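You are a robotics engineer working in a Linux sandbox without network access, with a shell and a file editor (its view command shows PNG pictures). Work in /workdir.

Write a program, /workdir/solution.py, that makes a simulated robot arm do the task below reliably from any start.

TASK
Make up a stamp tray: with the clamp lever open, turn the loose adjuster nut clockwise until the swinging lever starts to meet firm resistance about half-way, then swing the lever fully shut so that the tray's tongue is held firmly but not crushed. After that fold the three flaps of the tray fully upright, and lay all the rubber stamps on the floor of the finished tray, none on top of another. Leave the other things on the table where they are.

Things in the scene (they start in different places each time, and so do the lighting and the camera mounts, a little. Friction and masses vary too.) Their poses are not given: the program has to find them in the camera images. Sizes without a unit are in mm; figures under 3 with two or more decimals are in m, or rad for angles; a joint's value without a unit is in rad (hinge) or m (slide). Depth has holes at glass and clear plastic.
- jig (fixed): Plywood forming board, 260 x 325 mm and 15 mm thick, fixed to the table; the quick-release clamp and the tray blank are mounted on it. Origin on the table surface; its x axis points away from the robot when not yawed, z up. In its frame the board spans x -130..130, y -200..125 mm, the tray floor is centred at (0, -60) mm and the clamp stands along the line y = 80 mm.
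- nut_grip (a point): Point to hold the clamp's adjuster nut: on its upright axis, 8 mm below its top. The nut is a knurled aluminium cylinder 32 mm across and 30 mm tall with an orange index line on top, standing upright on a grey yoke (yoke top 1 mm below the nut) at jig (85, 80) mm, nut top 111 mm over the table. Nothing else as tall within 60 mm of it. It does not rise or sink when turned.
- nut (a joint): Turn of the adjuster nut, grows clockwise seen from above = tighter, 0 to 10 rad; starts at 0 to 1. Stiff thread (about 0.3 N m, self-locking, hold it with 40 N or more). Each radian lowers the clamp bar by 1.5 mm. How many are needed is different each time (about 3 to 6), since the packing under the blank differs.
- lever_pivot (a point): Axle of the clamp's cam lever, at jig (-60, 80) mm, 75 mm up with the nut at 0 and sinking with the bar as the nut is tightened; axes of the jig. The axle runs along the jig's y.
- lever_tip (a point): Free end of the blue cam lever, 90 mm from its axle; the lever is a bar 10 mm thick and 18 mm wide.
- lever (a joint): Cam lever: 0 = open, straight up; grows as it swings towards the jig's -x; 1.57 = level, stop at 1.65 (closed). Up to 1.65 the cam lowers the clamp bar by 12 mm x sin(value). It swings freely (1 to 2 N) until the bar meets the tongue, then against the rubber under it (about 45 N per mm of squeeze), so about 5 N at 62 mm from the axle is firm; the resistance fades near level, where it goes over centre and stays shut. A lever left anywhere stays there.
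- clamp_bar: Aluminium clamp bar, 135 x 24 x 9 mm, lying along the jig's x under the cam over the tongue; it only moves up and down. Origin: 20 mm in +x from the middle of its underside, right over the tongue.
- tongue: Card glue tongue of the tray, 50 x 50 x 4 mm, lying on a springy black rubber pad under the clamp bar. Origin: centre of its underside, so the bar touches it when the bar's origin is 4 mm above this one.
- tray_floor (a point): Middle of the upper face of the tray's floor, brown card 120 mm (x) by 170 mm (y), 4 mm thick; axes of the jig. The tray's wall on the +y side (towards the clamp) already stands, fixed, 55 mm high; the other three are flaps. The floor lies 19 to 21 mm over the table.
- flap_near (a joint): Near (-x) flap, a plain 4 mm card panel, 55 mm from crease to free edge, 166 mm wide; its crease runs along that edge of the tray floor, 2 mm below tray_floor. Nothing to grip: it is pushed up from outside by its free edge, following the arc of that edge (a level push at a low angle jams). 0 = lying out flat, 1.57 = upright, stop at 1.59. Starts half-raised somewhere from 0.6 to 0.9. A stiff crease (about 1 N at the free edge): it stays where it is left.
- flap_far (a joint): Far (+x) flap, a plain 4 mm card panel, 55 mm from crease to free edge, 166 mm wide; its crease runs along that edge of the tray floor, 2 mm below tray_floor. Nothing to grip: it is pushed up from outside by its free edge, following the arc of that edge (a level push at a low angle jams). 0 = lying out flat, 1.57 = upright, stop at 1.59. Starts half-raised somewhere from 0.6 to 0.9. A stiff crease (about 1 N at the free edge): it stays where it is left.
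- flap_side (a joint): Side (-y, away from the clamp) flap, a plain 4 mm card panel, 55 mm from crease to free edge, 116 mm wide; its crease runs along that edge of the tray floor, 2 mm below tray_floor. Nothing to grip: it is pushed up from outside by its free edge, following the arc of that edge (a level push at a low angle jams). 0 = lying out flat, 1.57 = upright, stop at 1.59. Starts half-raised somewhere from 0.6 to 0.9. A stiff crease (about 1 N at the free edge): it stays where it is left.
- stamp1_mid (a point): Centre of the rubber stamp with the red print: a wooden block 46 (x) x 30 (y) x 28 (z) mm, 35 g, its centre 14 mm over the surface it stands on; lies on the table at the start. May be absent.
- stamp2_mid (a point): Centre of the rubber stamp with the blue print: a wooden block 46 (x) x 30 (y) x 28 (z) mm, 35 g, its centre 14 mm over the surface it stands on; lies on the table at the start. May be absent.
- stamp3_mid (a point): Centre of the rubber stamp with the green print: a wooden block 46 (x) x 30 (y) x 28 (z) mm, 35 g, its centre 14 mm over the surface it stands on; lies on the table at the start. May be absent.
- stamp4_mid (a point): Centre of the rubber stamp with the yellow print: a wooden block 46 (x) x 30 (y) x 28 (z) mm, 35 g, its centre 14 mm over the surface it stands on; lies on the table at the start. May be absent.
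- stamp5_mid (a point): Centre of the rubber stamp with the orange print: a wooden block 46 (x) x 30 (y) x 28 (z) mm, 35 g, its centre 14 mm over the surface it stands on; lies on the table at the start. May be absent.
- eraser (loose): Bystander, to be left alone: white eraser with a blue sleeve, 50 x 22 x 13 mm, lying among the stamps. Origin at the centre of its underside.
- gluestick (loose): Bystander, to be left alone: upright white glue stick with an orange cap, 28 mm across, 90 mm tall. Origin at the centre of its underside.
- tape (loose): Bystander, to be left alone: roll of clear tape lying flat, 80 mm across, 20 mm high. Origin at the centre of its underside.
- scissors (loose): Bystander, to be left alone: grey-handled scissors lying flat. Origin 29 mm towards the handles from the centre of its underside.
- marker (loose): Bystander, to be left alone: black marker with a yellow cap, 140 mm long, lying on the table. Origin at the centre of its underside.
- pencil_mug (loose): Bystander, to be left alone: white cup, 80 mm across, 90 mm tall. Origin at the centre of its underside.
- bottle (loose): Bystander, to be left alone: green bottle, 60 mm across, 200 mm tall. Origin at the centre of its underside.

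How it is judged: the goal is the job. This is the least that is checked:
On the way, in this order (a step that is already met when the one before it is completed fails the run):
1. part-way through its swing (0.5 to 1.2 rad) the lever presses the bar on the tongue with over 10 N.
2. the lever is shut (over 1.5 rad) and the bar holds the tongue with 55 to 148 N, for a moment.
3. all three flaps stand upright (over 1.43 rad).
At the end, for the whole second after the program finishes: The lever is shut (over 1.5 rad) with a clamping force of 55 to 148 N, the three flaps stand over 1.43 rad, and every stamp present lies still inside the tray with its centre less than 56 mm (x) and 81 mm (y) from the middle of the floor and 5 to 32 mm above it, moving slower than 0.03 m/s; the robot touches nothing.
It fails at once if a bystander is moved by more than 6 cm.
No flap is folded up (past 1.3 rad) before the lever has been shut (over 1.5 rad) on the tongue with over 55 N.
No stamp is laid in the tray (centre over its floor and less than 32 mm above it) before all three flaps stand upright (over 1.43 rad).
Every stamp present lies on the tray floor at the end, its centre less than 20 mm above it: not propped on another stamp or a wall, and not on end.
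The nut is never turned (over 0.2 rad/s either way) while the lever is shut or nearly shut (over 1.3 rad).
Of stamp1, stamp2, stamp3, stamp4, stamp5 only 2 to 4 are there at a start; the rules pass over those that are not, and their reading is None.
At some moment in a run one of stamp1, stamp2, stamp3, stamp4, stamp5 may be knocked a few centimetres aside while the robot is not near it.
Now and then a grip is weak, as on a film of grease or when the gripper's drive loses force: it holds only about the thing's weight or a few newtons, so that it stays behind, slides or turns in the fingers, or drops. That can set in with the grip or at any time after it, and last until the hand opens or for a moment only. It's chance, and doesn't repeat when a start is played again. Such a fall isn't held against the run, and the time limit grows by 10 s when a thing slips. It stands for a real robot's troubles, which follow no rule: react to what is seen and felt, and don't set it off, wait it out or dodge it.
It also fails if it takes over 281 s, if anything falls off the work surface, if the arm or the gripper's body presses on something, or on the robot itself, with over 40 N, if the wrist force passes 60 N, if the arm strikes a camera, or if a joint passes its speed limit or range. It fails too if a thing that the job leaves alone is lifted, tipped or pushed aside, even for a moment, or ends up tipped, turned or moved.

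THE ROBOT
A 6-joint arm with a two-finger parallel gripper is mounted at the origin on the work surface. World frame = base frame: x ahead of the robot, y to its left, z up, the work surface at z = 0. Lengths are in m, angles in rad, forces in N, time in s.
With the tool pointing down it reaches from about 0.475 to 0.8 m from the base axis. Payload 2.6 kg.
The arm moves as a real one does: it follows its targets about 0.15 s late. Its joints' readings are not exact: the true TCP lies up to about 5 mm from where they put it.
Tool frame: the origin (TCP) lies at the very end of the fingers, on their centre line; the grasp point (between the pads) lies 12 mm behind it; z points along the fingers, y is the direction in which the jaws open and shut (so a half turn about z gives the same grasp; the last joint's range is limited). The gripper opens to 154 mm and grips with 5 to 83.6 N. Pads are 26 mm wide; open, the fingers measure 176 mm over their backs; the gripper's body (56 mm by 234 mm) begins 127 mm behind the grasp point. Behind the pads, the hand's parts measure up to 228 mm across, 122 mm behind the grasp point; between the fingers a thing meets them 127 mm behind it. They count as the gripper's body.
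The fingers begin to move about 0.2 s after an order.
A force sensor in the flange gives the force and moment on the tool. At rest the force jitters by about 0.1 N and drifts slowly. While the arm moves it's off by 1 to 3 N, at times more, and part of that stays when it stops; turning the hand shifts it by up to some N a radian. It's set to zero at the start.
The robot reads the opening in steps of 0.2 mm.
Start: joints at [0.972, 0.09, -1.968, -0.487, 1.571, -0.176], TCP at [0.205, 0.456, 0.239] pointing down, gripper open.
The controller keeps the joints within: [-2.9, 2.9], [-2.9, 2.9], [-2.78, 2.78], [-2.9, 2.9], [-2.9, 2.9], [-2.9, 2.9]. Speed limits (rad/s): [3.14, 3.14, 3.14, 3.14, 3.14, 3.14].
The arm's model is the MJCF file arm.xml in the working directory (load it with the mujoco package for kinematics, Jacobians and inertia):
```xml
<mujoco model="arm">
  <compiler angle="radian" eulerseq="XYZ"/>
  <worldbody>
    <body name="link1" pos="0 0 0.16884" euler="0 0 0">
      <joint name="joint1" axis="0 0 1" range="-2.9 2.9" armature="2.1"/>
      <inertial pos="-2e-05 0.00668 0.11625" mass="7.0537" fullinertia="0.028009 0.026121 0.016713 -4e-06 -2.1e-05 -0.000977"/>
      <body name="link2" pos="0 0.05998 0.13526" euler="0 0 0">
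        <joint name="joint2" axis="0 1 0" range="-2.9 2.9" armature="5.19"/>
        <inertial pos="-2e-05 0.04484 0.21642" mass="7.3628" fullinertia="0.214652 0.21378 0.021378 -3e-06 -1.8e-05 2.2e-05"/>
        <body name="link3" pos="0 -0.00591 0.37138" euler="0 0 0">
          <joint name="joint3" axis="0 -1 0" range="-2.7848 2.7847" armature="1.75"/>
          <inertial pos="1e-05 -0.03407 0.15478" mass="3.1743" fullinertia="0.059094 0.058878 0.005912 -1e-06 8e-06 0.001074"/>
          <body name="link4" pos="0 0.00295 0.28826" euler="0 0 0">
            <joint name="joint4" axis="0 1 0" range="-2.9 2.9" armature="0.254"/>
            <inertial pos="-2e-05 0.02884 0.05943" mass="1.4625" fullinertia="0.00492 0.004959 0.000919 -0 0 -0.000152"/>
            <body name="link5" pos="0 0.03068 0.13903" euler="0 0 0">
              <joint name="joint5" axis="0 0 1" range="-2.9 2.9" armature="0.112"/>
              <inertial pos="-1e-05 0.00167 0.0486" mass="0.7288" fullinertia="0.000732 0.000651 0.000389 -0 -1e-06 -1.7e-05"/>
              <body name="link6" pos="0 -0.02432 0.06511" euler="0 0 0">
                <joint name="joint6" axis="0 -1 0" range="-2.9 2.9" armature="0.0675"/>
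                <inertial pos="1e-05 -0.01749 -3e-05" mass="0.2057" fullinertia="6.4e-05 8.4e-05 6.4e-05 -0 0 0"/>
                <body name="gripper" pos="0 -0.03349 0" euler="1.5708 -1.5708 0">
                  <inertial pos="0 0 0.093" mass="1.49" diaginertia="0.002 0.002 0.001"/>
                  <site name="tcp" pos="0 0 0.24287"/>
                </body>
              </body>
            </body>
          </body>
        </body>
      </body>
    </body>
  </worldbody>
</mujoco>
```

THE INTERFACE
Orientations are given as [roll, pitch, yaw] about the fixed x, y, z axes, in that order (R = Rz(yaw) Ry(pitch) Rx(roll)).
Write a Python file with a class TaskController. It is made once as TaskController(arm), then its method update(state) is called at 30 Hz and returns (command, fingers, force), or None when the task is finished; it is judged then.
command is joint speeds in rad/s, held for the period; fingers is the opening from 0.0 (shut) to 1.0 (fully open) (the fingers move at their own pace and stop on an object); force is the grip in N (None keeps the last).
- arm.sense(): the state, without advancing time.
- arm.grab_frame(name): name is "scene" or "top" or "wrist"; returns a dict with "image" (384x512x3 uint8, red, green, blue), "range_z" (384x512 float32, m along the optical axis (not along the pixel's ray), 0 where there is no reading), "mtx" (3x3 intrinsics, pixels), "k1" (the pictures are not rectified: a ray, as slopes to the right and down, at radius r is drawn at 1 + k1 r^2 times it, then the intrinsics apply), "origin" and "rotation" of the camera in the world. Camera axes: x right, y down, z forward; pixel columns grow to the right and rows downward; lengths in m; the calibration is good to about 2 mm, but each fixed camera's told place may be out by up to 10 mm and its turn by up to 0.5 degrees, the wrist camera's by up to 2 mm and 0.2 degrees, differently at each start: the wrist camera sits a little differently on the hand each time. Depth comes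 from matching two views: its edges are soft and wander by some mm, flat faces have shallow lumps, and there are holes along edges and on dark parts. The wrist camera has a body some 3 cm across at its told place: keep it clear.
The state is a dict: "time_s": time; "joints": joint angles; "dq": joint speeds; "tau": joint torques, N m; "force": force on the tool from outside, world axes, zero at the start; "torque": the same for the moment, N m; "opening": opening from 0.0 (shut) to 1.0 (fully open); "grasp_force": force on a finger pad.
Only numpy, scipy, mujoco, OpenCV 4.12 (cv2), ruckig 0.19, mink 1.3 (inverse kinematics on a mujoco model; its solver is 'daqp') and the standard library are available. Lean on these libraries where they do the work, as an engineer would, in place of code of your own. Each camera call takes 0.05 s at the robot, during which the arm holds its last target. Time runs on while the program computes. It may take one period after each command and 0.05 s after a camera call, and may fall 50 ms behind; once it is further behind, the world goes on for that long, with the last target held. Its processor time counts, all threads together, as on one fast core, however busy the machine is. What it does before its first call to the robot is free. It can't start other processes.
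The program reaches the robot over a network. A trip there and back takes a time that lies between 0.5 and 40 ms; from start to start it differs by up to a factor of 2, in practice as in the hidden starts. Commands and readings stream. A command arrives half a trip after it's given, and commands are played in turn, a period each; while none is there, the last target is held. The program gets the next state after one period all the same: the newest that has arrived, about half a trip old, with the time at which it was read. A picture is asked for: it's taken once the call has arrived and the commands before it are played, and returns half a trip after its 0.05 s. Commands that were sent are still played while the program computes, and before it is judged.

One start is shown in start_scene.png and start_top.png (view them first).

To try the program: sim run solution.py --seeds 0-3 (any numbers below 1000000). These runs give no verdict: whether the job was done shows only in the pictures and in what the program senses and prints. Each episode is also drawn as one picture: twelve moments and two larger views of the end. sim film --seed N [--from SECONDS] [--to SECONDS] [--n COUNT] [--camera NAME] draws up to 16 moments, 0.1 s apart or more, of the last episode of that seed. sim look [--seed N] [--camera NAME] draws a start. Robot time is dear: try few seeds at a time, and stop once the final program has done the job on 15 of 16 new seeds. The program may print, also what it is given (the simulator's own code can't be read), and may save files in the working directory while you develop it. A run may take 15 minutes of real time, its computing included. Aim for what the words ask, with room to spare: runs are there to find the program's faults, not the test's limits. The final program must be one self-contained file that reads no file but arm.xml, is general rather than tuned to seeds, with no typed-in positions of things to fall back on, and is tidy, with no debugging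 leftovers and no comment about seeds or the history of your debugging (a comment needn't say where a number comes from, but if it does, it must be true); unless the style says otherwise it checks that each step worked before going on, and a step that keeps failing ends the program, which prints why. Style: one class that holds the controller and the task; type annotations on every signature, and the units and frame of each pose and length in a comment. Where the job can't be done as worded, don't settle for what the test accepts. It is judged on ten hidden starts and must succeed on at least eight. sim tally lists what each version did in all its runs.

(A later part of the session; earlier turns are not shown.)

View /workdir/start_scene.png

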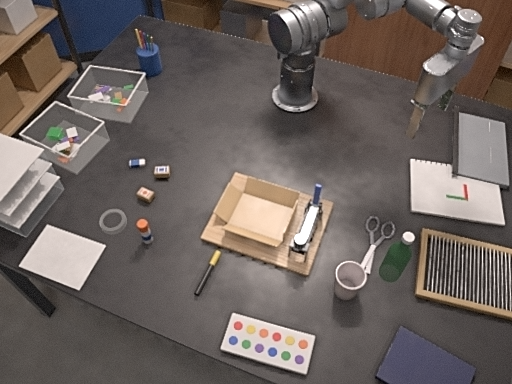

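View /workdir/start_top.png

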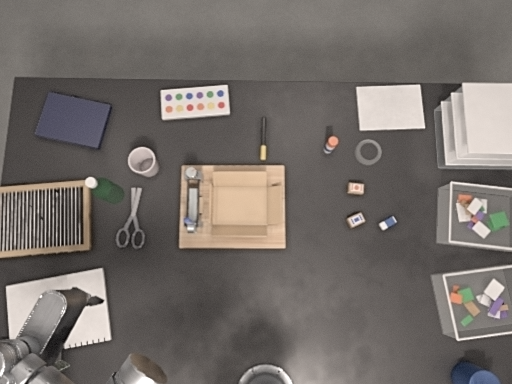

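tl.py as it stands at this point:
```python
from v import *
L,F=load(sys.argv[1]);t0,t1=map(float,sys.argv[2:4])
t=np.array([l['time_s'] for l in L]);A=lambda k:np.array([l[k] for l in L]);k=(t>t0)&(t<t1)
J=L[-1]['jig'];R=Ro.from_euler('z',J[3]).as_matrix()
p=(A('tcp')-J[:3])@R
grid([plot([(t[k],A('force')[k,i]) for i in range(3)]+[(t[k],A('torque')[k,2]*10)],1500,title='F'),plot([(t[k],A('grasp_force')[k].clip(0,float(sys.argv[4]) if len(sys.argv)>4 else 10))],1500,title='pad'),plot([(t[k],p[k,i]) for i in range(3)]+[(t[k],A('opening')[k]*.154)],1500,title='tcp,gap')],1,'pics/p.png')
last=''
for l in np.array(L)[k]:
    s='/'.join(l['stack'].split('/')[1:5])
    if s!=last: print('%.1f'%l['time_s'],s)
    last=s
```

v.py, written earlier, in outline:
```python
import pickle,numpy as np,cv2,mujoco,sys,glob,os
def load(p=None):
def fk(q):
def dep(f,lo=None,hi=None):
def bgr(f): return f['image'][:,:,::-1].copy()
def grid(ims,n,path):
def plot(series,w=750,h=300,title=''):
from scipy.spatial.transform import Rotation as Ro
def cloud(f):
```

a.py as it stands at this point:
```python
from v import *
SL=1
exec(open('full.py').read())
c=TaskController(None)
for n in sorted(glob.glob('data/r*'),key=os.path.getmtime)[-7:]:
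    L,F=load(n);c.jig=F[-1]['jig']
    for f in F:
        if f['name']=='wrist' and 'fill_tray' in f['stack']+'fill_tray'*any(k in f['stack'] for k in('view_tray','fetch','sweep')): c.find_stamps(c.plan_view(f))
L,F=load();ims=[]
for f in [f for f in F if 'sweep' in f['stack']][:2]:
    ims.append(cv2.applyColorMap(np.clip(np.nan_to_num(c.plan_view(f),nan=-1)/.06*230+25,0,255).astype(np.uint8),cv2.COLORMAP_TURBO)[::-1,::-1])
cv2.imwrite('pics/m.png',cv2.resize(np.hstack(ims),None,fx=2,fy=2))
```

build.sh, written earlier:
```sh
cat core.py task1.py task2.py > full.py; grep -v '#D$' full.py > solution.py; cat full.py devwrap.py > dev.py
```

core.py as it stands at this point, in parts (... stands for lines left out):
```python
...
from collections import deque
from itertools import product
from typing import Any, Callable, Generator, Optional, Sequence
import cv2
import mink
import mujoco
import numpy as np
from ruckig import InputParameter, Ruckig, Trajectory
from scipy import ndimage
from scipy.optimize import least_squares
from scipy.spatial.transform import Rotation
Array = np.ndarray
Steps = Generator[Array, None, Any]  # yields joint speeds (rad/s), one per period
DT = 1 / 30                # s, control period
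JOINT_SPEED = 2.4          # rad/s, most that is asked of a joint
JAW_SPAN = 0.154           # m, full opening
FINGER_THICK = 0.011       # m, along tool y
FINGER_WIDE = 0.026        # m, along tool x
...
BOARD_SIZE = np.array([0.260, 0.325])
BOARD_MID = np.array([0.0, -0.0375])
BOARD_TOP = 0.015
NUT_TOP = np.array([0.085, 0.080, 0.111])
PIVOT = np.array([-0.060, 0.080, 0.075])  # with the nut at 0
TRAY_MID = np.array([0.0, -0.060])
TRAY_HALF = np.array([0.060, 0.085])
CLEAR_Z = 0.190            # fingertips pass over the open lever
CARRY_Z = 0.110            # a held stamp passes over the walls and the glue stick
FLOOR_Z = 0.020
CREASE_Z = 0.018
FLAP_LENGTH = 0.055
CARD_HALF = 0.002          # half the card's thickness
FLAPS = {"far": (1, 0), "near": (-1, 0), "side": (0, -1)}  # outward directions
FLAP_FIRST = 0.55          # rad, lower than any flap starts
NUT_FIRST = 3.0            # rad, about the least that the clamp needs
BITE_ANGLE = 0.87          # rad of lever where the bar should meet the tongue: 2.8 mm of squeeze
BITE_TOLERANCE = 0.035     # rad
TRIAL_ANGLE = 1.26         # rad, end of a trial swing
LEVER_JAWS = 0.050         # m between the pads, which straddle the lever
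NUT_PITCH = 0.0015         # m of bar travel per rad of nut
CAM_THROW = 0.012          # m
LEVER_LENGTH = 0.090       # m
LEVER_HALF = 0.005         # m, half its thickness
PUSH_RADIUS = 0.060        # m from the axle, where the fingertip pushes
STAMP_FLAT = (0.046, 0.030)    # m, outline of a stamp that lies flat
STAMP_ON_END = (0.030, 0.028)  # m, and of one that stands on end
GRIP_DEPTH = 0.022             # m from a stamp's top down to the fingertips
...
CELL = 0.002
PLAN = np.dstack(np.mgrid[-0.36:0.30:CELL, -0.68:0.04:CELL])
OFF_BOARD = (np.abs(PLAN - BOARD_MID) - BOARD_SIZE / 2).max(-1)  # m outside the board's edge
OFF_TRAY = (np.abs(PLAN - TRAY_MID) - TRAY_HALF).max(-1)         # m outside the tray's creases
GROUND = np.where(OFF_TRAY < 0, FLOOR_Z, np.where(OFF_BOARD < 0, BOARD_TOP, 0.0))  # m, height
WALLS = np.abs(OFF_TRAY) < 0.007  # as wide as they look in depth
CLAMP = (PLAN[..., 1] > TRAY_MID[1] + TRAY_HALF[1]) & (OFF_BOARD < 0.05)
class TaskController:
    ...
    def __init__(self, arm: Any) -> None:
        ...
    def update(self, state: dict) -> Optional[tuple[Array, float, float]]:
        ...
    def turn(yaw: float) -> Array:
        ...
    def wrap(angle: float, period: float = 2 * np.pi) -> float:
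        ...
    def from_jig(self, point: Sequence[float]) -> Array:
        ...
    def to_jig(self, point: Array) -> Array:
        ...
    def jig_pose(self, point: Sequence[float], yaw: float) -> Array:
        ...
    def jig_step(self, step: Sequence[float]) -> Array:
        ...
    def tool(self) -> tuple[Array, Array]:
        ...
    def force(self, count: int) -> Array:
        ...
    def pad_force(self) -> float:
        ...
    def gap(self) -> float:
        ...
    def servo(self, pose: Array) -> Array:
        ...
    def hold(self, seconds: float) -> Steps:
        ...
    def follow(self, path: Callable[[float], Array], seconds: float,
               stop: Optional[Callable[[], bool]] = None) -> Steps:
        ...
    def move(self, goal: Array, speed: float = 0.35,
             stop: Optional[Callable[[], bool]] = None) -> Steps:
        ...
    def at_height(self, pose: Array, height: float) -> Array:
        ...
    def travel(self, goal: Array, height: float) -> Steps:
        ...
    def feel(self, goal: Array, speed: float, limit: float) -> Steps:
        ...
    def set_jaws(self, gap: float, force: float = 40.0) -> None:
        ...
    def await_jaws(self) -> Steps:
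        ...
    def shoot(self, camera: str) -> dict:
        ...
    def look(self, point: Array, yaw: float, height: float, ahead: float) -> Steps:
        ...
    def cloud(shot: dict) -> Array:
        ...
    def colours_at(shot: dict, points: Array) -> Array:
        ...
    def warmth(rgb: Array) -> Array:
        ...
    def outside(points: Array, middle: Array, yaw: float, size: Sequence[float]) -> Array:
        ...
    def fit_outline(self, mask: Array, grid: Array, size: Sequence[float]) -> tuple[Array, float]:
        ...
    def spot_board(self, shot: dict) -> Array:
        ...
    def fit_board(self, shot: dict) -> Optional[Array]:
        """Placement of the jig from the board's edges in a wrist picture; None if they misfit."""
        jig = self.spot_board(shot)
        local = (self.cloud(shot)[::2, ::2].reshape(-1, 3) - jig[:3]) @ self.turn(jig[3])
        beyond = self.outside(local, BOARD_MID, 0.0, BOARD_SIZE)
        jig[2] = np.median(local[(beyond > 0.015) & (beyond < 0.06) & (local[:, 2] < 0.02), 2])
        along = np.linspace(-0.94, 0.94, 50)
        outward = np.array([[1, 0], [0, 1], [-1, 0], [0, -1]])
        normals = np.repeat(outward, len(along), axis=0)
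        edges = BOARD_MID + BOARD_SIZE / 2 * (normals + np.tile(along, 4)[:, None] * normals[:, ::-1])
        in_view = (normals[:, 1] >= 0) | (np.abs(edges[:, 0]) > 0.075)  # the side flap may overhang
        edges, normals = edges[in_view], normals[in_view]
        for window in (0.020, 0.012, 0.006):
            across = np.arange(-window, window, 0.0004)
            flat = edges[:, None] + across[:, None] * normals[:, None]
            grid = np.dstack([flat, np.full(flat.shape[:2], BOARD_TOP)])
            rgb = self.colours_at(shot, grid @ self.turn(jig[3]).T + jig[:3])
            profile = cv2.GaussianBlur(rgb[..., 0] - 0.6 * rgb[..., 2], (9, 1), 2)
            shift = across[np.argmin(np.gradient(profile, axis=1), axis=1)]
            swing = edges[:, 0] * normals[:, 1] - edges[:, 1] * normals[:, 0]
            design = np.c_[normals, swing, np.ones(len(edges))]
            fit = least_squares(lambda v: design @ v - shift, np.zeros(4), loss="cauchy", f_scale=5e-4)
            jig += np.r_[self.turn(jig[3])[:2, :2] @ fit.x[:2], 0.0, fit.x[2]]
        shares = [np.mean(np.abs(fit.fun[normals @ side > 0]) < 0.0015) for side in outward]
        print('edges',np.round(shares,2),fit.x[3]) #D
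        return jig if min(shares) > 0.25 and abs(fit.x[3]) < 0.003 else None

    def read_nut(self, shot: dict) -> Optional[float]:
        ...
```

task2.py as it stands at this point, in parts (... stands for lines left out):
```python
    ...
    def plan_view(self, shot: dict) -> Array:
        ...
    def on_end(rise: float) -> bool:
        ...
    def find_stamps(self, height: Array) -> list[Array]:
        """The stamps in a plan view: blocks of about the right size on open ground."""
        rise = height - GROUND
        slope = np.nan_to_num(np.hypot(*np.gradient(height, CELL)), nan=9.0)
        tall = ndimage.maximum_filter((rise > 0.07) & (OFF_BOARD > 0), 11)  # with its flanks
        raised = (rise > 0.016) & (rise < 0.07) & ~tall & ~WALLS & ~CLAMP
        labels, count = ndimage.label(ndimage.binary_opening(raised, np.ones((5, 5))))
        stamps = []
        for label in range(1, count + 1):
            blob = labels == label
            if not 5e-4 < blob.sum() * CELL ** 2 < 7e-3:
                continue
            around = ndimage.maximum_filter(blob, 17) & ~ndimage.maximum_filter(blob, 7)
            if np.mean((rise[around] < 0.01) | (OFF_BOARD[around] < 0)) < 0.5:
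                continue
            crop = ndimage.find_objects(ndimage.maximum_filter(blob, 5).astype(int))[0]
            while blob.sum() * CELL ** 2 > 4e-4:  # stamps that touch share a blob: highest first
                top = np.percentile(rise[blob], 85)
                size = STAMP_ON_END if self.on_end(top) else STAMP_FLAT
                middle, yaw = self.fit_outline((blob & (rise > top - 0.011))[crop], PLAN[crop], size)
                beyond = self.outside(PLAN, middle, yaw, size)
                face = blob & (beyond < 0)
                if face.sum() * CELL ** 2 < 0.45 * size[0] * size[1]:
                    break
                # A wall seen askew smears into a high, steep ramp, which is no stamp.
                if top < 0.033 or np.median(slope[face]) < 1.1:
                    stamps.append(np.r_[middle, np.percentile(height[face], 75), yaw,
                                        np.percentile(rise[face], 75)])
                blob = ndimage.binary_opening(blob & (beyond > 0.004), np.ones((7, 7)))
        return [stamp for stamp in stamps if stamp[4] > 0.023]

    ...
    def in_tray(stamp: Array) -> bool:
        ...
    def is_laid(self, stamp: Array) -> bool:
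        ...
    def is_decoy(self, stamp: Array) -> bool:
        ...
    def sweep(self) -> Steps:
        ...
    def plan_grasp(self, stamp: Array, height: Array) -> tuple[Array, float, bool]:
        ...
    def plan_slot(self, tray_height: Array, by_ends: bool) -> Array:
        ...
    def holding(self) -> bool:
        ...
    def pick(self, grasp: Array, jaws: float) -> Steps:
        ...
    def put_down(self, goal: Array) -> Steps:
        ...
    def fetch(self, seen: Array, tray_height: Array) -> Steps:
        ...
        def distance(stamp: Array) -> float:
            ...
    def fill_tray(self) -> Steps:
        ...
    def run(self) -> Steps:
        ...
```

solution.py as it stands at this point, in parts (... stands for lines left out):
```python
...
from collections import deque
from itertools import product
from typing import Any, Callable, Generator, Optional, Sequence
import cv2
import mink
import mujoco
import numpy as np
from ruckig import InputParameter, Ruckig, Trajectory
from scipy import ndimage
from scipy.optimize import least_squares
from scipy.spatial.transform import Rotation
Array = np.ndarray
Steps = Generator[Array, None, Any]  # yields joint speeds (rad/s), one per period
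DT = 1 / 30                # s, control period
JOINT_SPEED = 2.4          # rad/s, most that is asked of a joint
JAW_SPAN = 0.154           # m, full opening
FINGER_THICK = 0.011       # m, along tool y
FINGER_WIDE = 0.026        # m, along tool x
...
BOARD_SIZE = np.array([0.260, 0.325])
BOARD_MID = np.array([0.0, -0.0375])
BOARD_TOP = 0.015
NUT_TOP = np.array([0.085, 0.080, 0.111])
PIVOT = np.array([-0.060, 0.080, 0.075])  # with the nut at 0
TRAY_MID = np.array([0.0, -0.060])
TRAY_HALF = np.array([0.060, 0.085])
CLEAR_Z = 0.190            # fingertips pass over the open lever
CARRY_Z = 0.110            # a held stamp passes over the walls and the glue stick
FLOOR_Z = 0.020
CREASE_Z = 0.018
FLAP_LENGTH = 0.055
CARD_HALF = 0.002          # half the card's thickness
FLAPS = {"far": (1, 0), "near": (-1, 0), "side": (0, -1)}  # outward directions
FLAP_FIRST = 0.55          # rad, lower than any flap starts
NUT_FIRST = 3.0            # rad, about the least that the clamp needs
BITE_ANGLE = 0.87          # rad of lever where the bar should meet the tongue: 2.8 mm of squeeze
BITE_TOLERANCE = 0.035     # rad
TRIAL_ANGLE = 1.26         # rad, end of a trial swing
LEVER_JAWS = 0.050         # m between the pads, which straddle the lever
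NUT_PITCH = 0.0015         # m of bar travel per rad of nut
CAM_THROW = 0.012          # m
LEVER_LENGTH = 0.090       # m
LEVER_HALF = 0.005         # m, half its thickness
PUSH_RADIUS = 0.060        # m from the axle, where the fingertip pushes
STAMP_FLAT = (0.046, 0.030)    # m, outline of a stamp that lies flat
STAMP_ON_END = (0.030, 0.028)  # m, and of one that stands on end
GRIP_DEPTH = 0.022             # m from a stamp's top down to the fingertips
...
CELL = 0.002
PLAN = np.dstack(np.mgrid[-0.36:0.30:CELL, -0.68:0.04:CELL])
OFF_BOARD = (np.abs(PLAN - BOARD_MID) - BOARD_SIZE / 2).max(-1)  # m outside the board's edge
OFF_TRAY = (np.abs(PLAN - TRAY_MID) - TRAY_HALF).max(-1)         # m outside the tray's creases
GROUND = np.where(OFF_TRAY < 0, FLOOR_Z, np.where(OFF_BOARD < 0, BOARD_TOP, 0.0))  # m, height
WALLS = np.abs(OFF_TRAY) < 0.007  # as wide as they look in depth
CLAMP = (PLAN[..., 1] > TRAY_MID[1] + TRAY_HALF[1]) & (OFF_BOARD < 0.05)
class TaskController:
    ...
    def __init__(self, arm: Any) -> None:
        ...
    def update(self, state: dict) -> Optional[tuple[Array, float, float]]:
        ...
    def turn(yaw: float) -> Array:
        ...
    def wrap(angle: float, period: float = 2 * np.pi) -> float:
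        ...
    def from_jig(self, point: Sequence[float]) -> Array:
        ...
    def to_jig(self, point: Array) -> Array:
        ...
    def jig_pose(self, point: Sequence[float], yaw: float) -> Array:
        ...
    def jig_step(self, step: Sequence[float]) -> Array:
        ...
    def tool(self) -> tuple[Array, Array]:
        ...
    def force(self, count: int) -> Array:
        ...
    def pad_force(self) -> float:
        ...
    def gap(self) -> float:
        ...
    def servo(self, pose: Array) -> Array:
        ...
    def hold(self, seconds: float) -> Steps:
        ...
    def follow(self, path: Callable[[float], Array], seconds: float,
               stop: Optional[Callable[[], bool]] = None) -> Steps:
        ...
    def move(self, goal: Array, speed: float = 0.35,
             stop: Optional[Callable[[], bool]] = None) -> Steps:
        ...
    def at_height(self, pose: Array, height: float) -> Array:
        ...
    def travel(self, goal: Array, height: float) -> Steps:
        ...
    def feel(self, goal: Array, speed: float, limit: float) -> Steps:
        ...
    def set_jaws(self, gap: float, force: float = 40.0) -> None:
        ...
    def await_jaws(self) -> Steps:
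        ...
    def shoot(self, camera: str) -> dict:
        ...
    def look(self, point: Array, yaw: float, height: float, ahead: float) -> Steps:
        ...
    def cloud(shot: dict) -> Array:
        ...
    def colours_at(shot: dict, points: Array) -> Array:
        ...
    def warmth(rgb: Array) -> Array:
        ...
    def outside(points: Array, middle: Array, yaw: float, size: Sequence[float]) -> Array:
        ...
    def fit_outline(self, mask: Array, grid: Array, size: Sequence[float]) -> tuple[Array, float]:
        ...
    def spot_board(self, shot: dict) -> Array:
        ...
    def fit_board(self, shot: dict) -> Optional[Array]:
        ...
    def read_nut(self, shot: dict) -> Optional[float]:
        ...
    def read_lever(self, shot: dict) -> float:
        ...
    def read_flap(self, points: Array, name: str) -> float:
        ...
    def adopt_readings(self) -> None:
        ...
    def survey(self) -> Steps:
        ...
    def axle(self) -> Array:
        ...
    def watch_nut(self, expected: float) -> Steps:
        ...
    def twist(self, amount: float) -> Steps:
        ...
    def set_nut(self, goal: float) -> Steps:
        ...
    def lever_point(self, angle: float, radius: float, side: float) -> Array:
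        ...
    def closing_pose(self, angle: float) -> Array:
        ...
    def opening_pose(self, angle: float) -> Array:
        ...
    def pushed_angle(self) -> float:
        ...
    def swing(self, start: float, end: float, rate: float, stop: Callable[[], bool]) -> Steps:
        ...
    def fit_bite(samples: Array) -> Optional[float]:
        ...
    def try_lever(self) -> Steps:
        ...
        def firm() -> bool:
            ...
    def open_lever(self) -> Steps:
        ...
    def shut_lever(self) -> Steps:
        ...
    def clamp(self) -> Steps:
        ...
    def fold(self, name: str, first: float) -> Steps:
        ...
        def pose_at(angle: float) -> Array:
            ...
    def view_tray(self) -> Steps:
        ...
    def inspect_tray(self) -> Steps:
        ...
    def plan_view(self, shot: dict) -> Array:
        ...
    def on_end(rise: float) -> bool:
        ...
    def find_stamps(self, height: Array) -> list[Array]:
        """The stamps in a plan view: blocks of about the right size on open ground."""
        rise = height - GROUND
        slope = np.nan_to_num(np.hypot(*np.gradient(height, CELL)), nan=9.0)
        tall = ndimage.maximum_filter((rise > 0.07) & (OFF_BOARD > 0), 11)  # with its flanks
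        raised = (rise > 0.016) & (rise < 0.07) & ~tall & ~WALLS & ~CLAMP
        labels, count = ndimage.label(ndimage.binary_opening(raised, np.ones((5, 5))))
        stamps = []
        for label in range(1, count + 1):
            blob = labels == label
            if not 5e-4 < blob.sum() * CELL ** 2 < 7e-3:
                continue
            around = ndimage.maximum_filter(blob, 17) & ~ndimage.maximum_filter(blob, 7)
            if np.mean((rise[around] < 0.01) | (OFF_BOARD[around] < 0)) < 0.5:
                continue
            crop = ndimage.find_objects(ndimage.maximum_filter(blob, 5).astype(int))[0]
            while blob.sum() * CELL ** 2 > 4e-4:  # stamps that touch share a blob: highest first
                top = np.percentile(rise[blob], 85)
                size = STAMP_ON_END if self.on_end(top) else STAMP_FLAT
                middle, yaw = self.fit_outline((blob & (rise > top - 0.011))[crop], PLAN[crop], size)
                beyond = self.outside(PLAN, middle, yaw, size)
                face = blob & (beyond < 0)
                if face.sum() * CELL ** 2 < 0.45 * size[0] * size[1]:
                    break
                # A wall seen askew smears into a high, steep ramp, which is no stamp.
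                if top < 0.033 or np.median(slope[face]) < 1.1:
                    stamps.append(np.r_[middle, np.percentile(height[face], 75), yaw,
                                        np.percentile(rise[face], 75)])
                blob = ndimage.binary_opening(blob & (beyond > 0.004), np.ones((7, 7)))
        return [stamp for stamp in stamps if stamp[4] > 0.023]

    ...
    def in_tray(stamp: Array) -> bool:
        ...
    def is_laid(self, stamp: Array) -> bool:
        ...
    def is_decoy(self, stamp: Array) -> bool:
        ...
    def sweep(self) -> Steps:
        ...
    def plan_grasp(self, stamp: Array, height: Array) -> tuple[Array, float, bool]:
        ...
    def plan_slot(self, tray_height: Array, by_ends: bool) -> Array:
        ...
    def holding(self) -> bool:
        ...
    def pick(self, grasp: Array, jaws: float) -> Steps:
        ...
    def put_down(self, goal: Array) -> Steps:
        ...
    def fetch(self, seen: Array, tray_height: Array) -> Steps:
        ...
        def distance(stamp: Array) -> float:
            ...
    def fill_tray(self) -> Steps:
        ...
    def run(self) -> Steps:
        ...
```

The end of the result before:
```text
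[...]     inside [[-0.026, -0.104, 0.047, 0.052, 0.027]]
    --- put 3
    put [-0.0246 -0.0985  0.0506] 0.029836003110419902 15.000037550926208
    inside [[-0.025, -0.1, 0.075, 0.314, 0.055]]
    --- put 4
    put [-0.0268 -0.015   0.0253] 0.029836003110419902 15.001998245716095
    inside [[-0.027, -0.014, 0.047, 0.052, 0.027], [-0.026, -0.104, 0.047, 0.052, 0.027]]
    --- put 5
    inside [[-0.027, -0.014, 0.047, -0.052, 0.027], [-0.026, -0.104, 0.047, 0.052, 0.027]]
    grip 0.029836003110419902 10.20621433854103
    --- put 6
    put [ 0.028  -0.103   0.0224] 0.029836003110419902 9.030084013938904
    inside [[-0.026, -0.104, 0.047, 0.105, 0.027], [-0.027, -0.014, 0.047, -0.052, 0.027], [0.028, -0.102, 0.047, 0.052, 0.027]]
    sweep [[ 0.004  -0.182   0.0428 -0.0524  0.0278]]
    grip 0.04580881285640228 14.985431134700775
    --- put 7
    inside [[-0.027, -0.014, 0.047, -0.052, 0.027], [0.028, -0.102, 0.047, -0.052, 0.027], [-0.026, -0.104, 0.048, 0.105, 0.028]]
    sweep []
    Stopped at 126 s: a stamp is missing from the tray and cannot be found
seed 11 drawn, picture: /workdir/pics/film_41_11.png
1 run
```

```bash
cd /workdir; cp data/r362227.pkl data/sab.pk; sim run dev.py --seeds 212 | grep -v drawn; N=$(ls -t data/r*|head -1); python tl.py $N 8 56 60 | head -0; python - <<'E'
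from v import *
L,F=load();L2,F2=load('data/sab.pk')
grid([bgr(f) for f in F[1:6]]+[bgr(f) for f in F2[-3:]],4,'pics/m.png')
E
```

View /workdir/pics/m.png

View /workdir/pics/p.png

```text
seed 212: ran (75.57 s, 0.23 s of it while the program computed)
  peaks (forces smoothed over 0.04 s; joint_speed as a share of its limit): {'wrist_N': 27.04, 'joint_speed': 0.55}
  printed:
    data/r388444.pkl
    edges [1. 1. 1. 1.] -3.5167894904359605e-05
    edges [0.98 0.72 0.98 0.35] -9.837318180236379e-05
    fits [array([ 0.5516,  0.1026, -0.0025,  0.1271]), array([ 0.5529,  0.0942, -0.0026,  0.128 ])] [ 0.0042 -0.0002  0.    ]
    touch 0.0004989243791297809
    nut 2.8000058873273606 11.65
    nut 2.983735342950831 18.275
    bite 1.1815872354965542 -0.09014120436045947 0.044391634584406967 [1.2572 0.9384]
    Nut at 2.98 rad: the lever swings freely.
    open 0.06998301705584078
    nut 3.1789358503462504 40.5333
    The nut has not followed the hand; gripping again.
    nut 2.668961438278628 48.7583
    The nut has not followed the hand; gripping again.
    nut 2.616779352053598 57.7083
    The nut has not followed the hand; gripping again.
    nut 6.363262988958992 66.7333
    The nut has not followed the hand; gripping again.
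    nut 8.877590731752328 74.2167
    The nut has not followed the hand; gripping again.
    Stopped at 74 s: the nut keeps slipping in the fingers
1 run
Exception ignored on flushing sys.stdout:
BrokenPipeError: [Errno 32] Broken pipe
```

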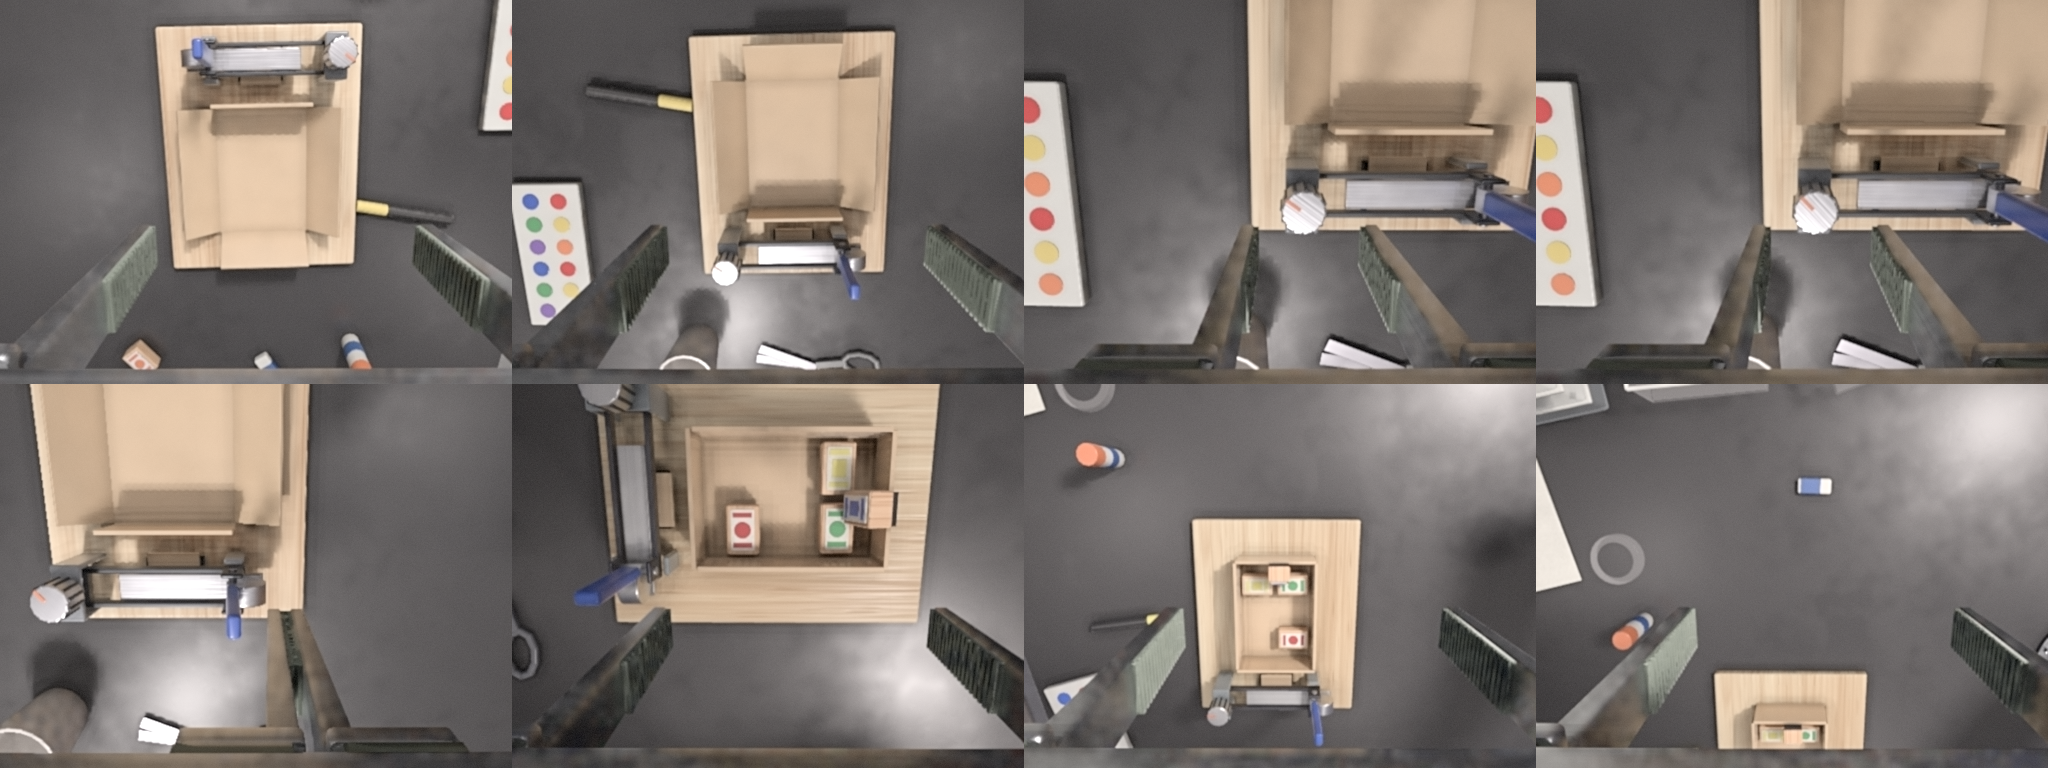

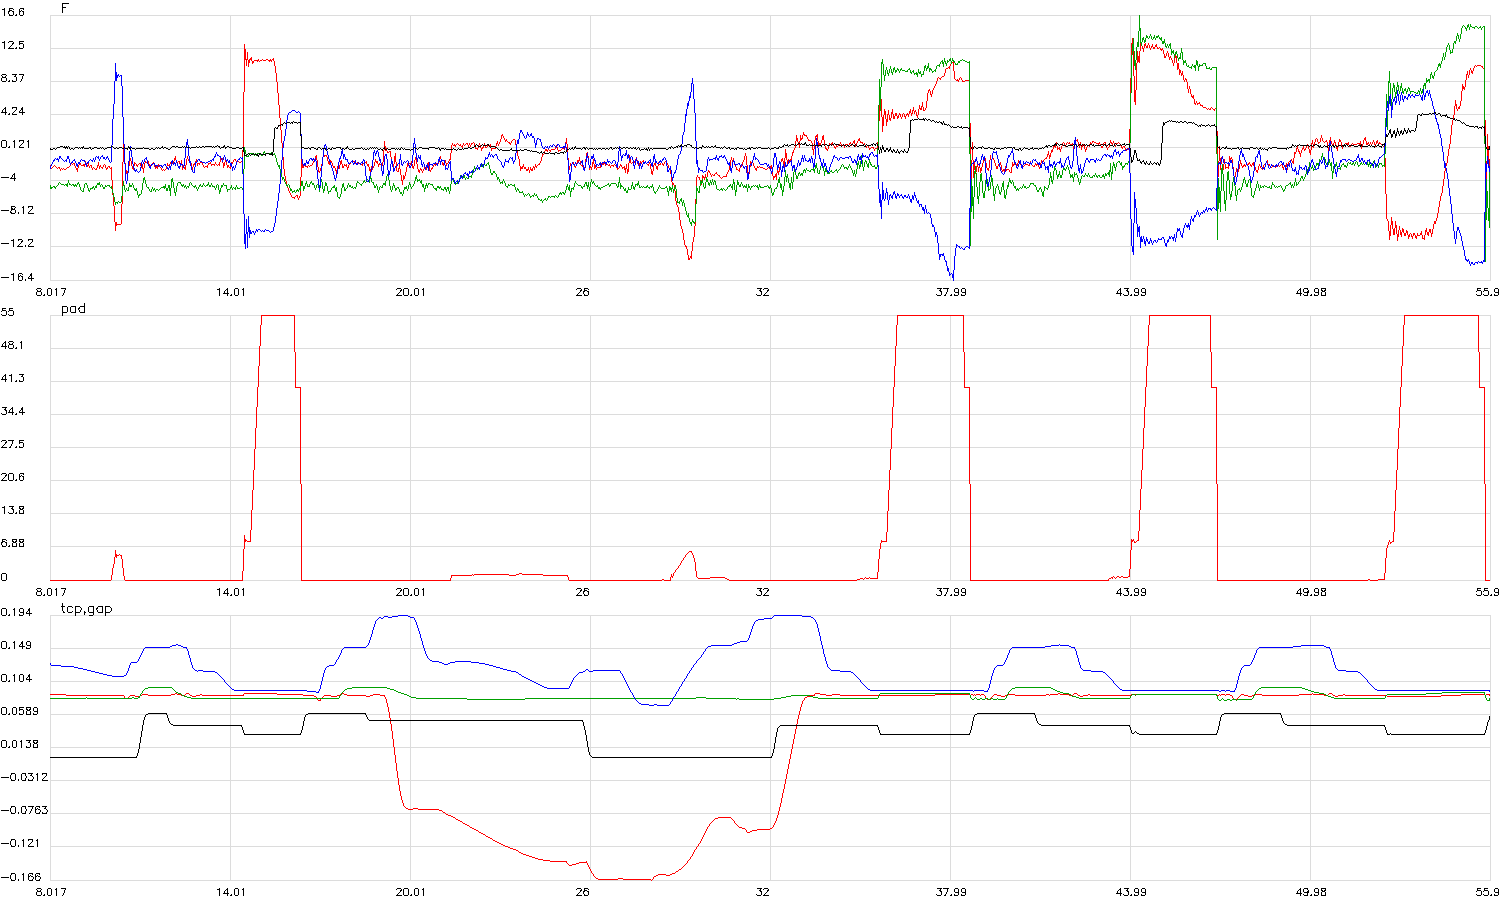

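```bash
cd /workdir; python - <<'E'
def sub(f,*pairs):
    s=open(f).read()
    for a,b in pairs:
        assert a in s,a
        s=s.replace(a,b)
    open(f,'w').write(s)
sub('core.py',
("np.array([[1, 0], [0, 1], [-1, 0], [0, -1]])","np.array([[1, 0], [-1, 0], [0, -1], [0, 1]])"),
("""        normals = np.repeat(outward, len(along), axis=0)
        edges = BOARD_MID + BOARD_SIZE / 2 * (normals + np.tile(along, 4)[:, None] * normals[:, ::-1])
""","""        eye = ((shot["eye"] - jig[:3]) @ self.turn(jig[3]))[:2]
        if eye[1] < 0:  # from there the clamp hides the edge behind it
            outward = outward[:3]
        normals = np.repeat(outward, len(along), axis=0)
        along = np.tile(along, len(outward))[:, None]
        edges = BOARD_MID + BOARD_SIZE / 2 * (normals + along * normals[:, ::-1])
"""),
("""            design = np.c_[normals, swing, np.ones(len(edges))]
""","""            zoom = ((edges - eye) * normals).sum(1) / 0.15  # an error in range shows as a zoom
            design = np.c_[normals, swing, zoom]
"""),
("min(shares) > 0.25 and abs(fit.x[3]) < 0.003","min(shares) > 0.6 and abs(fit.x[3]) < 0.004"))
sub('task2.py',
("""        raised = (rise > 0.016) & (rise < 0.07) & ~tall & ~WALLS & ~CLAMP
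""","""        walls = WALLS & (height < CREASE_Z + FLAP_LENGTH + 0.005)  # a stamp may perch on one
        raised = (rise > 0.016) & ~tall & ~walls & ~CLAMP
"""))
E
sh build.sh; cat > a.py <<'E'
from v import *
exec(open('full.py').read())
c=TaskController(None)
for n in sorted(glob.glob('data/r*'),key=os.path.getmtime):
    L,F=load(n);r=[c.fit_board(f) for f in F[1:3]];print(n,*r,(r[0]-r[1]) if r[0] is not None and r[1] is not None else '', 'was',F[-1]['jig'])
for n in sorted(glob.glob('data/r*'),key=os.path.getmtime)[-7:]:
    L,F=load(n);c.jig=F[-1]['jig'];print(n)
    for f in F:
        if f['name']=='wrist' and any(k in f['stack'] for k in('view_tray','fetch','sweep')): print('  ',f['stack'][-14:],[tuple((s[[0,1,4]]*1e3).round().astype(int).tolist()) for s in c.find_stamps(c.plan_view(f))])
E
python a.py
```

```text
edges [1. 1. 1. 1.] 0.0010361145317833293
edges [1. 1. 1.] 0.00100762463818689
data/r370306.pkl [ 0.5404  0.1043 -0.0071 -0.1525] [ 0.5375  0.1074 -0.007  -0.1529] [ 0.003  -0.0031 -0.0001  0.0004] was [ 0.5389  0.1058 -0.0018 -0.153 ]
edges [1.   1.   1.   0.82] -0.0003379161725532146
edges [1. 1. 1.] -0.0003479004418919474
data/r382870.pkl [ 0.5322  0.1002 -0.0019  0.0443] [ 0.5317  0.1011 -0.002   0.0452] [ 0.0005 -0.0009  0.0001 -0.0009] was [ 0.532   0.1006 -0.002   0.0447]
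edges [1. 1. 1. 1.] -0.0008093037318098696
edges [1. 1. 1.] -0.0009274505671982691
data/r367400.pkl [ 0.562   0.1482 -0.0017 -0.0758] [ 0.5589  0.1452 -0.0018 -0.0764] [0.0031 0.003  0.0001 0.0005] was [ 0.5604  0.1466 -0.0021 -0.0757]
edges [0.98 1.   1.   1.  ] -4.285222682594483e-05
edges [1.   0.98 0.5 ] -3.021131256605797e-05
data/r357246.pkl [ 0.5662  0.1232 -0.005  -0.1552] None  was [ 0.5657  0.1229 -0.0021 -0.1546]
edges [0.98 1.   0.   0.98] -0.0005292455665943702
edges [1. 1. 1.] -0.0004267419351305104
data/r392798.pkl None [ 0.5485  0.11   -0.0009 -0.0377]  was [ 0.5494  0.1069 -0.002  -0.0381]
edges [1. 1. 1. 1.] -1.1063155946450717e-05
edges [1. 1. 1.] -2.628308777380404e-05
data/r351161.pkl [ 0.554   0.1528 -0.0028 -0.0964] [ 0.5527  0.1546 -0.0027 -0.0963] [ 0.0014 -0.0018 -0.0001 -0.0002] was [ 0.5534  0.1537 -0.002  -0.0965]
edges [1. 1. 1. 1.] -0.0016525130642695912
edges [1. 1. 1.] -0.0018016750679328006
data/r370345.pkl [0.5325 0.0931 0.0025 0.0526] [0.5286 0.0907 0.0026 0.0519] [ 0.0039  0.0025 -0.      0.0007] was [ 0.5307  0.0919 -0.0019  0.0523]
edges [1. 1. 1. 1.] -9.182756667684237e-05
edges [1. 1. 1.] -0.00023068559505380178
data/r394557.pkl [ 0.5654  0.098  -0.004  -0.128 ] [ 0.5678  0.0996 -0.0038 -0.1283] [-0.0024 -0.0016 -0.0001  0.0003] was [ 0.5665  0.0988 -0.002  -0.1282]
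edges [0.96 1.   1.   1.  ] -0.0007851717979865714
edges [0.96 1.   1.  ] -0.0007058361675120108
data/r389311.pkl [ 0.5421  0.16   -0.0007  0.1257] [ 0.5401  0.1611 -0.0006  0.1253] [ 0.002  -0.001  -0.0001  0.0004] was [ 0.5412  0.1605 -0.002   0.1252]
edges [1. 1. 1. 1.] -0.00010632079608552445
edges [1. 1. 1.] 1.6177421698249485e-05
data/r368636.pkl [ 0.5362  0.1294 -0.0051 -0.0689] [ 0.5335  0.1275 -0.005  -0.0685] [ 0.0027  0.0019 -0.0001 -0.0003] was [ 0.5348  0.1284 -0.0019 -0.0689]
edges [1. 1. 1. 1.] -4.8904977288689636e-05
edges [1. 1. 1.] -8.497648195622428e-06
data/r362227.pkl [ 0.5356  0.1196 -0.0042 -0.1767] [ 0.531   0.1239 -0.0042 -0.1772] [ 0.0047 -0.0043 -0.      0.0005] was [ 0.5333  0.1218 -0.002  -0.1769]
edges [1. 1. 1. 1.] -3.0410876334608797e-05
edges [1. 1. 1.] -0.00010115562314457831
data/r388444.pkl [ 0.5516  0.1026 -0.0025  0.1271] [ 0.551   0.1086 -0.0026  0.1275] [ 0.0006 -0.006   0.     -0.0005] was [ 0.5523  0.0984 -0.002   0.1276]
data/r351161.pkl
   view_tray/look []
   ray/fetch/look [(-131, -439, 28), (62, -434, 28)]
   view_tray/look [(-26, -14, 27)]
   ray/fetch/look [(-128, -436, 28)]
   view_tray/look [(-26, -14, 27), (-25, -104, 27)]
data/r370345.pkl
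   view_tray/look []
   ray/fetch/look [(-158, -464, 28), (6, -426, 28)]
   view_tray/look [(-26, -16, 28)]
   ray/fetch/look [(-157, -463, 28)]
   view_tray/look [(-26, -15, 28), (-26, -106, 28)]
data/r394557.pkl
   view_tray/look []
   ray/fetch/look [(15, -489, 28), (91, -460, 28), (137, -357, 28)]
   view_tray/look [(-28, -14, 28)]
   ray/fetch/look [(14, -484, 28), (91, -458, 28)]
   view_tray/look [(-28, -15, 28), (-26, -104, 28)]
   ray/fetch/look [(14, -482, 28)]
   view_tray/look [(-26, -104, 28), (-28, -14, 28), (30, -14, 28)]
data/r389311.pkl
   view_tray/look []
   ray/fetch/look [(-214, -525, 28), (-200, -337, 28)]
   view_tray/look []
   ray/fetch/look [(-214, -524, 28), (-200, -336, 28)]
   view_tray/look []
   ray/fetch/look [(-214, -524, 28), (-200, -338, 46)]
   view_tray/look []
   ray/fetch/look [(-215, -522, 28), (-186, -318, 30)]
   view_tray/look [(-30, -14, 30)]
   ray/fetch/look [(-208, -529, 28), (-110, -548, 28), (-88, -402, 28)]
   view_tray/look [(-25, -12, 58)]
   ray/fetch/look [(-23, -12, 58)]
   view_tray/look [(-16, -14, 58)]
   ray/fetch/look [(-14, -14, 58)]
   view_tray/look [(-30, -14, 30), (-11, -185, 28)]
data/r368636.pkl
   view_tray/look []
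   ray/sweep/look [(124, -352, 28)]
   ray/sweep/look [(-6, -506, 28), (119, -350, 27)]
   ray/fetch/look [(-8, -508, 28), (120, -352, 28)]
   view_tray/look [(-27, -104, 29)]
   ray/fetch/look [(-7, -505, 28)]
   view_tray/look [(-27, -14, 29), (-27, -104, 29)]
   ray/sweep/look [(-26, -104, 29), (-26, -14, 28)]
   ray/sweep/look [(-30, -123, 29)]
data/r362227.pkl
   view_tray/look []
   ray/sweep/look [(197, -330, 28)]
   ray/sweep/look [(-74, -398, 28), (62, -505, 28), (156, -489, 27), (200, -328, 28)]
   ray/fetch/look [(62, -508, 28), (156, -492, 28), (196, -330, 28)]
   view_tray/look [(-26, -104, 27)]
   ray/fetch/look [(-74, -398, 28)]
   view_tray/look [(-25, -100, 55)]
   ray/fetch/look [(-24, -98, 55)]
   view_tray/look [(-27, -14, 27), (-26, -104, 27)]
   ray/fetch/look [(62, -504, 28)]
   view_tray/look [(-27, -14, 27), (-26, -104, 27), (3, -184, 28)]
   ray/fetch/look [(155, -490, 28)]
   view_tray/look [(-26, -104, 27), (-27, -14, 27), (3, -184, 28), (28, -102, 27)]
   ray/sweep/look [(-28, -12, 27), (-26, -104, 27), (4, -182, 28), (29, -100, 27)]
   ray/sweep/look [(-35, -113, 28), (33, -109, 27), (-1, -125, 32), (0, -180, 28)]
   ray/fetch/look [(-28, -102, 27), (-28, -12, 27), (2, -180, 28), (28, -100, 27)]
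   view_tray/look [(-27, -14, 27), (29, -102, 27), (-27, -103, 27)]
   ray/sweep/look [(-27, -12, 28), (28, -100, 27), (-34, -103, 27)]
   ray/sweep/look [(32, -111, 27), (-38, -115, 30)]
data/r388444.pkl
```

```bash
cd /workdir; python - <<'E'
s=open('core.py').read()
a="""        for window in (0.020, 0.012, 0.006):
"""
assert a in s
s=s.replace(a,"""        # Colour finds the edges and ignores shadows; brightness then places them sharply.
        for window, by_colour in ((0.020, True), (0.008, True), (0.004, False)):
""").replace("""            profile = cv2.GaussianBlur(rgb[..., 0] - 0.6 * rgb[..., 2], (9, 1), 2)
""","""            profile = cv2.GaussianBlur(self.warmth(rgb) if by_colour else rgb[..., 0], (9, 1), 2)
""").replace("min(shares) > 0.6","min(shares) > 0.45")
open('core.py','w').write(s)
E
sh build.sh; cat > a.py <<'E'
from v import *
exec(open('full.py').read().replace("                if face.sum() * CELL","                print('  cand',top,middle,face.sum()*4,np.median(slope[face]))\n                if face.sum() * CELL"))
c=TaskController(None)
for n in sorted(glob.glob('data/r*'),key=os.path.getmtime):
    L,F=load(n);r=[c.fit_board(f) for f in F[1:3]];print(n,*r,(r[0]-r[1]) if r[0] is not None and r[1] is not None else '')
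L,F=load('data/sab.pk');c.jig=F[-1]['jig'];ims=[]
for f in F[-3:-1]:
    h=c.plan_view(f);c.find_stamps(h)
    hh=h[abs(PLAN[:,0,0])<.09][:,abs(PLAN[0,:,1]+.08)<.12][::-1,::-1];ims.append(cv2.resize(cv2.applyColorMap(np.clip((np.nan_to_num(hh)-.015)/.08*255,0,255).astype(np.uint8),cv2.COLORMAP_TURBO),None,fx=5,fy=5,interpolation=0));print(np.nanmax(hh))
grid(ims,2,'pics/m.png')
E
python a.py
```

View /workdir/pics/m.png

```text
edges [1. 1. 1. 1.] 0.0010349683700855707
edges [1. 1. 1.] 0.0009258537886993162
data/r370306.pkl [ 0.5405  0.1044 -0.0071 -0.1525] [ 0.5375  0.1073 -0.007  -0.1526] [ 0.003  -0.003  -0.0001  0.0001]
edges [1.   1.   1.   0.98] -0.00041458940107077743
edges [1. 1. 1.] -0.000276993345406578
data/r382870.pkl [ 0.5323  0.1002 -0.0019  0.0444] [ 0.5317  0.1011 -0.002   0.0457] [ 0.0005 -0.0009  0.0001 -0.0013]
edges [1. 1. 1. 1.] -0.000837376339929939
edges [1. 1. 1.] -0.0009333136276212978
data/r367400.pkl [ 0.5619  0.1482 -0.0017 -0.0755] [ 0.5589  0.1452 -0.0018 -0.0765] [0.003  0.003  0.0001 0.001 ]
edges [1. 1. 1. 1.] -8.966670626627275e-05
edges [1. 1. 1.] -4.0940922935306594e-05
data/r357246.pkl [ 0.5663  0.1232 -0.005  -0.1557] [ 0.5651  0.1229 -0.0051 -0.1539] [ 0.0011  0.0003  0.0001 -0.0018]
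edges [0.96 1.   0.05 1.  ] -0.0004236470008925971
edges [1. 1. 1.] -0.0004264500352940985
data/r392798.pkl None [ 0.5486  0.11   -0.0009 -0.0376] 
edges [1. 1. 1. 1.] -8.863877876813467e-06
edges [1. 1. 1.] -3.645808097855657e-05
data/r351161.pkl [ 0.5541  0.1528 -0.0028 -0.0969] [ 0.5527  0.1546 -0.0027 -0.0963] [ 0.0014 -0.0018 -0.0001 -0.0007]
edges [1. 1. 1. 1.] -0.0016418316374938594
edges [1. 1. 1.] -0.001808122540470628
data/r370345.pkl [0.5325 0.0932 0.0025 0.0525] [0.5286 0.0907 0.0026 0.0515] [ 0.0038  0.0025 -0.      0.0011]
edges [1. 1. 1. 1.] -9.99365875467797e-05
edges [1. 1. 1.] -0.00025284106125200397
data/r394557.pkl [ 0.5653  0.098  -0.004  -0.1281] [ 0.5678  0.0996 -0.0038 -0.1282] [-0.0025 -0.0016 -0.0001  0.0001]
edges [0.98 1.   1.   1.  ] -0.0007969433046707234
edges [0.98 1.   1.  ] -0.0006957196521020266
data/r389311.pkl [ 0.5421  0.16   -0.0007  0.1257] [ 0.54    0.1611 -0.0006  0.1254] [ 0.0021 -0.0011 -0.0001  0.0003]
edges [1. 1. 1. 1.] -0.00019806532183721645
edges [1. 1. 1.] -3.696334403765207e-05
data/r368636.pkl [ 0.5362  0.1293 -0.0051 -0.0688] [ 0.5336  0.1275 -0.005  -0.0684] [ 0.0026  0.0019 -0.0001 -0.0004]
edges [1. 1. 1. 1.] -6.240812558428333e-05
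edges [1. 1. 1.] -7.105877300372295e-06
data/r362227.pkl [ 0.5357  0.1196 -0.0042 -0.1768] [ 0.531   0.1239 -0.0042 -0.1767] [ 0.0047 -0.0044 -0.     -0.0001]
edges [1. 1. 1. 1.] -4.72383433684545e-05
edges [1. 1. 1.] -0.00015904011379310826
data/r388444.pkl [ 0.5516  0.1026 -0.0025  0.127 ] [ 0.551   0.1085 -0.0026  0.1276] [ 0.0006 -0.0059  0.     -0.0006]
  cand 0.027281315399132887 [-0.027 -0.014] 1284 0.340820877678275
  cand 0.06742104543363724 [-0.0063 -0.129 ] 1168 1.7940899053301473
  cand 0.027350005636710424 [ 0.029 -0.102] 1200 0.338009170710273
  cand 0.02746685108916448 [-0.027 -0.103] 956 0.3703141637509958
0.09342470331180641
  cand 0.027946925013741616 [-0.027 -0.012] 1360 0.5294844052980161
  cand 0.0669188677664432 [-0.0045 -0.1305] 1068 1.7148408107280517
  cand 0.02782234578700317 [ 0.028 -0.1  ] 1200 0.7664001585649682
  cand 0.027521699229908846 [-0.034 -0.103] 780 0.8151867072899598
0.09351204252103246
```

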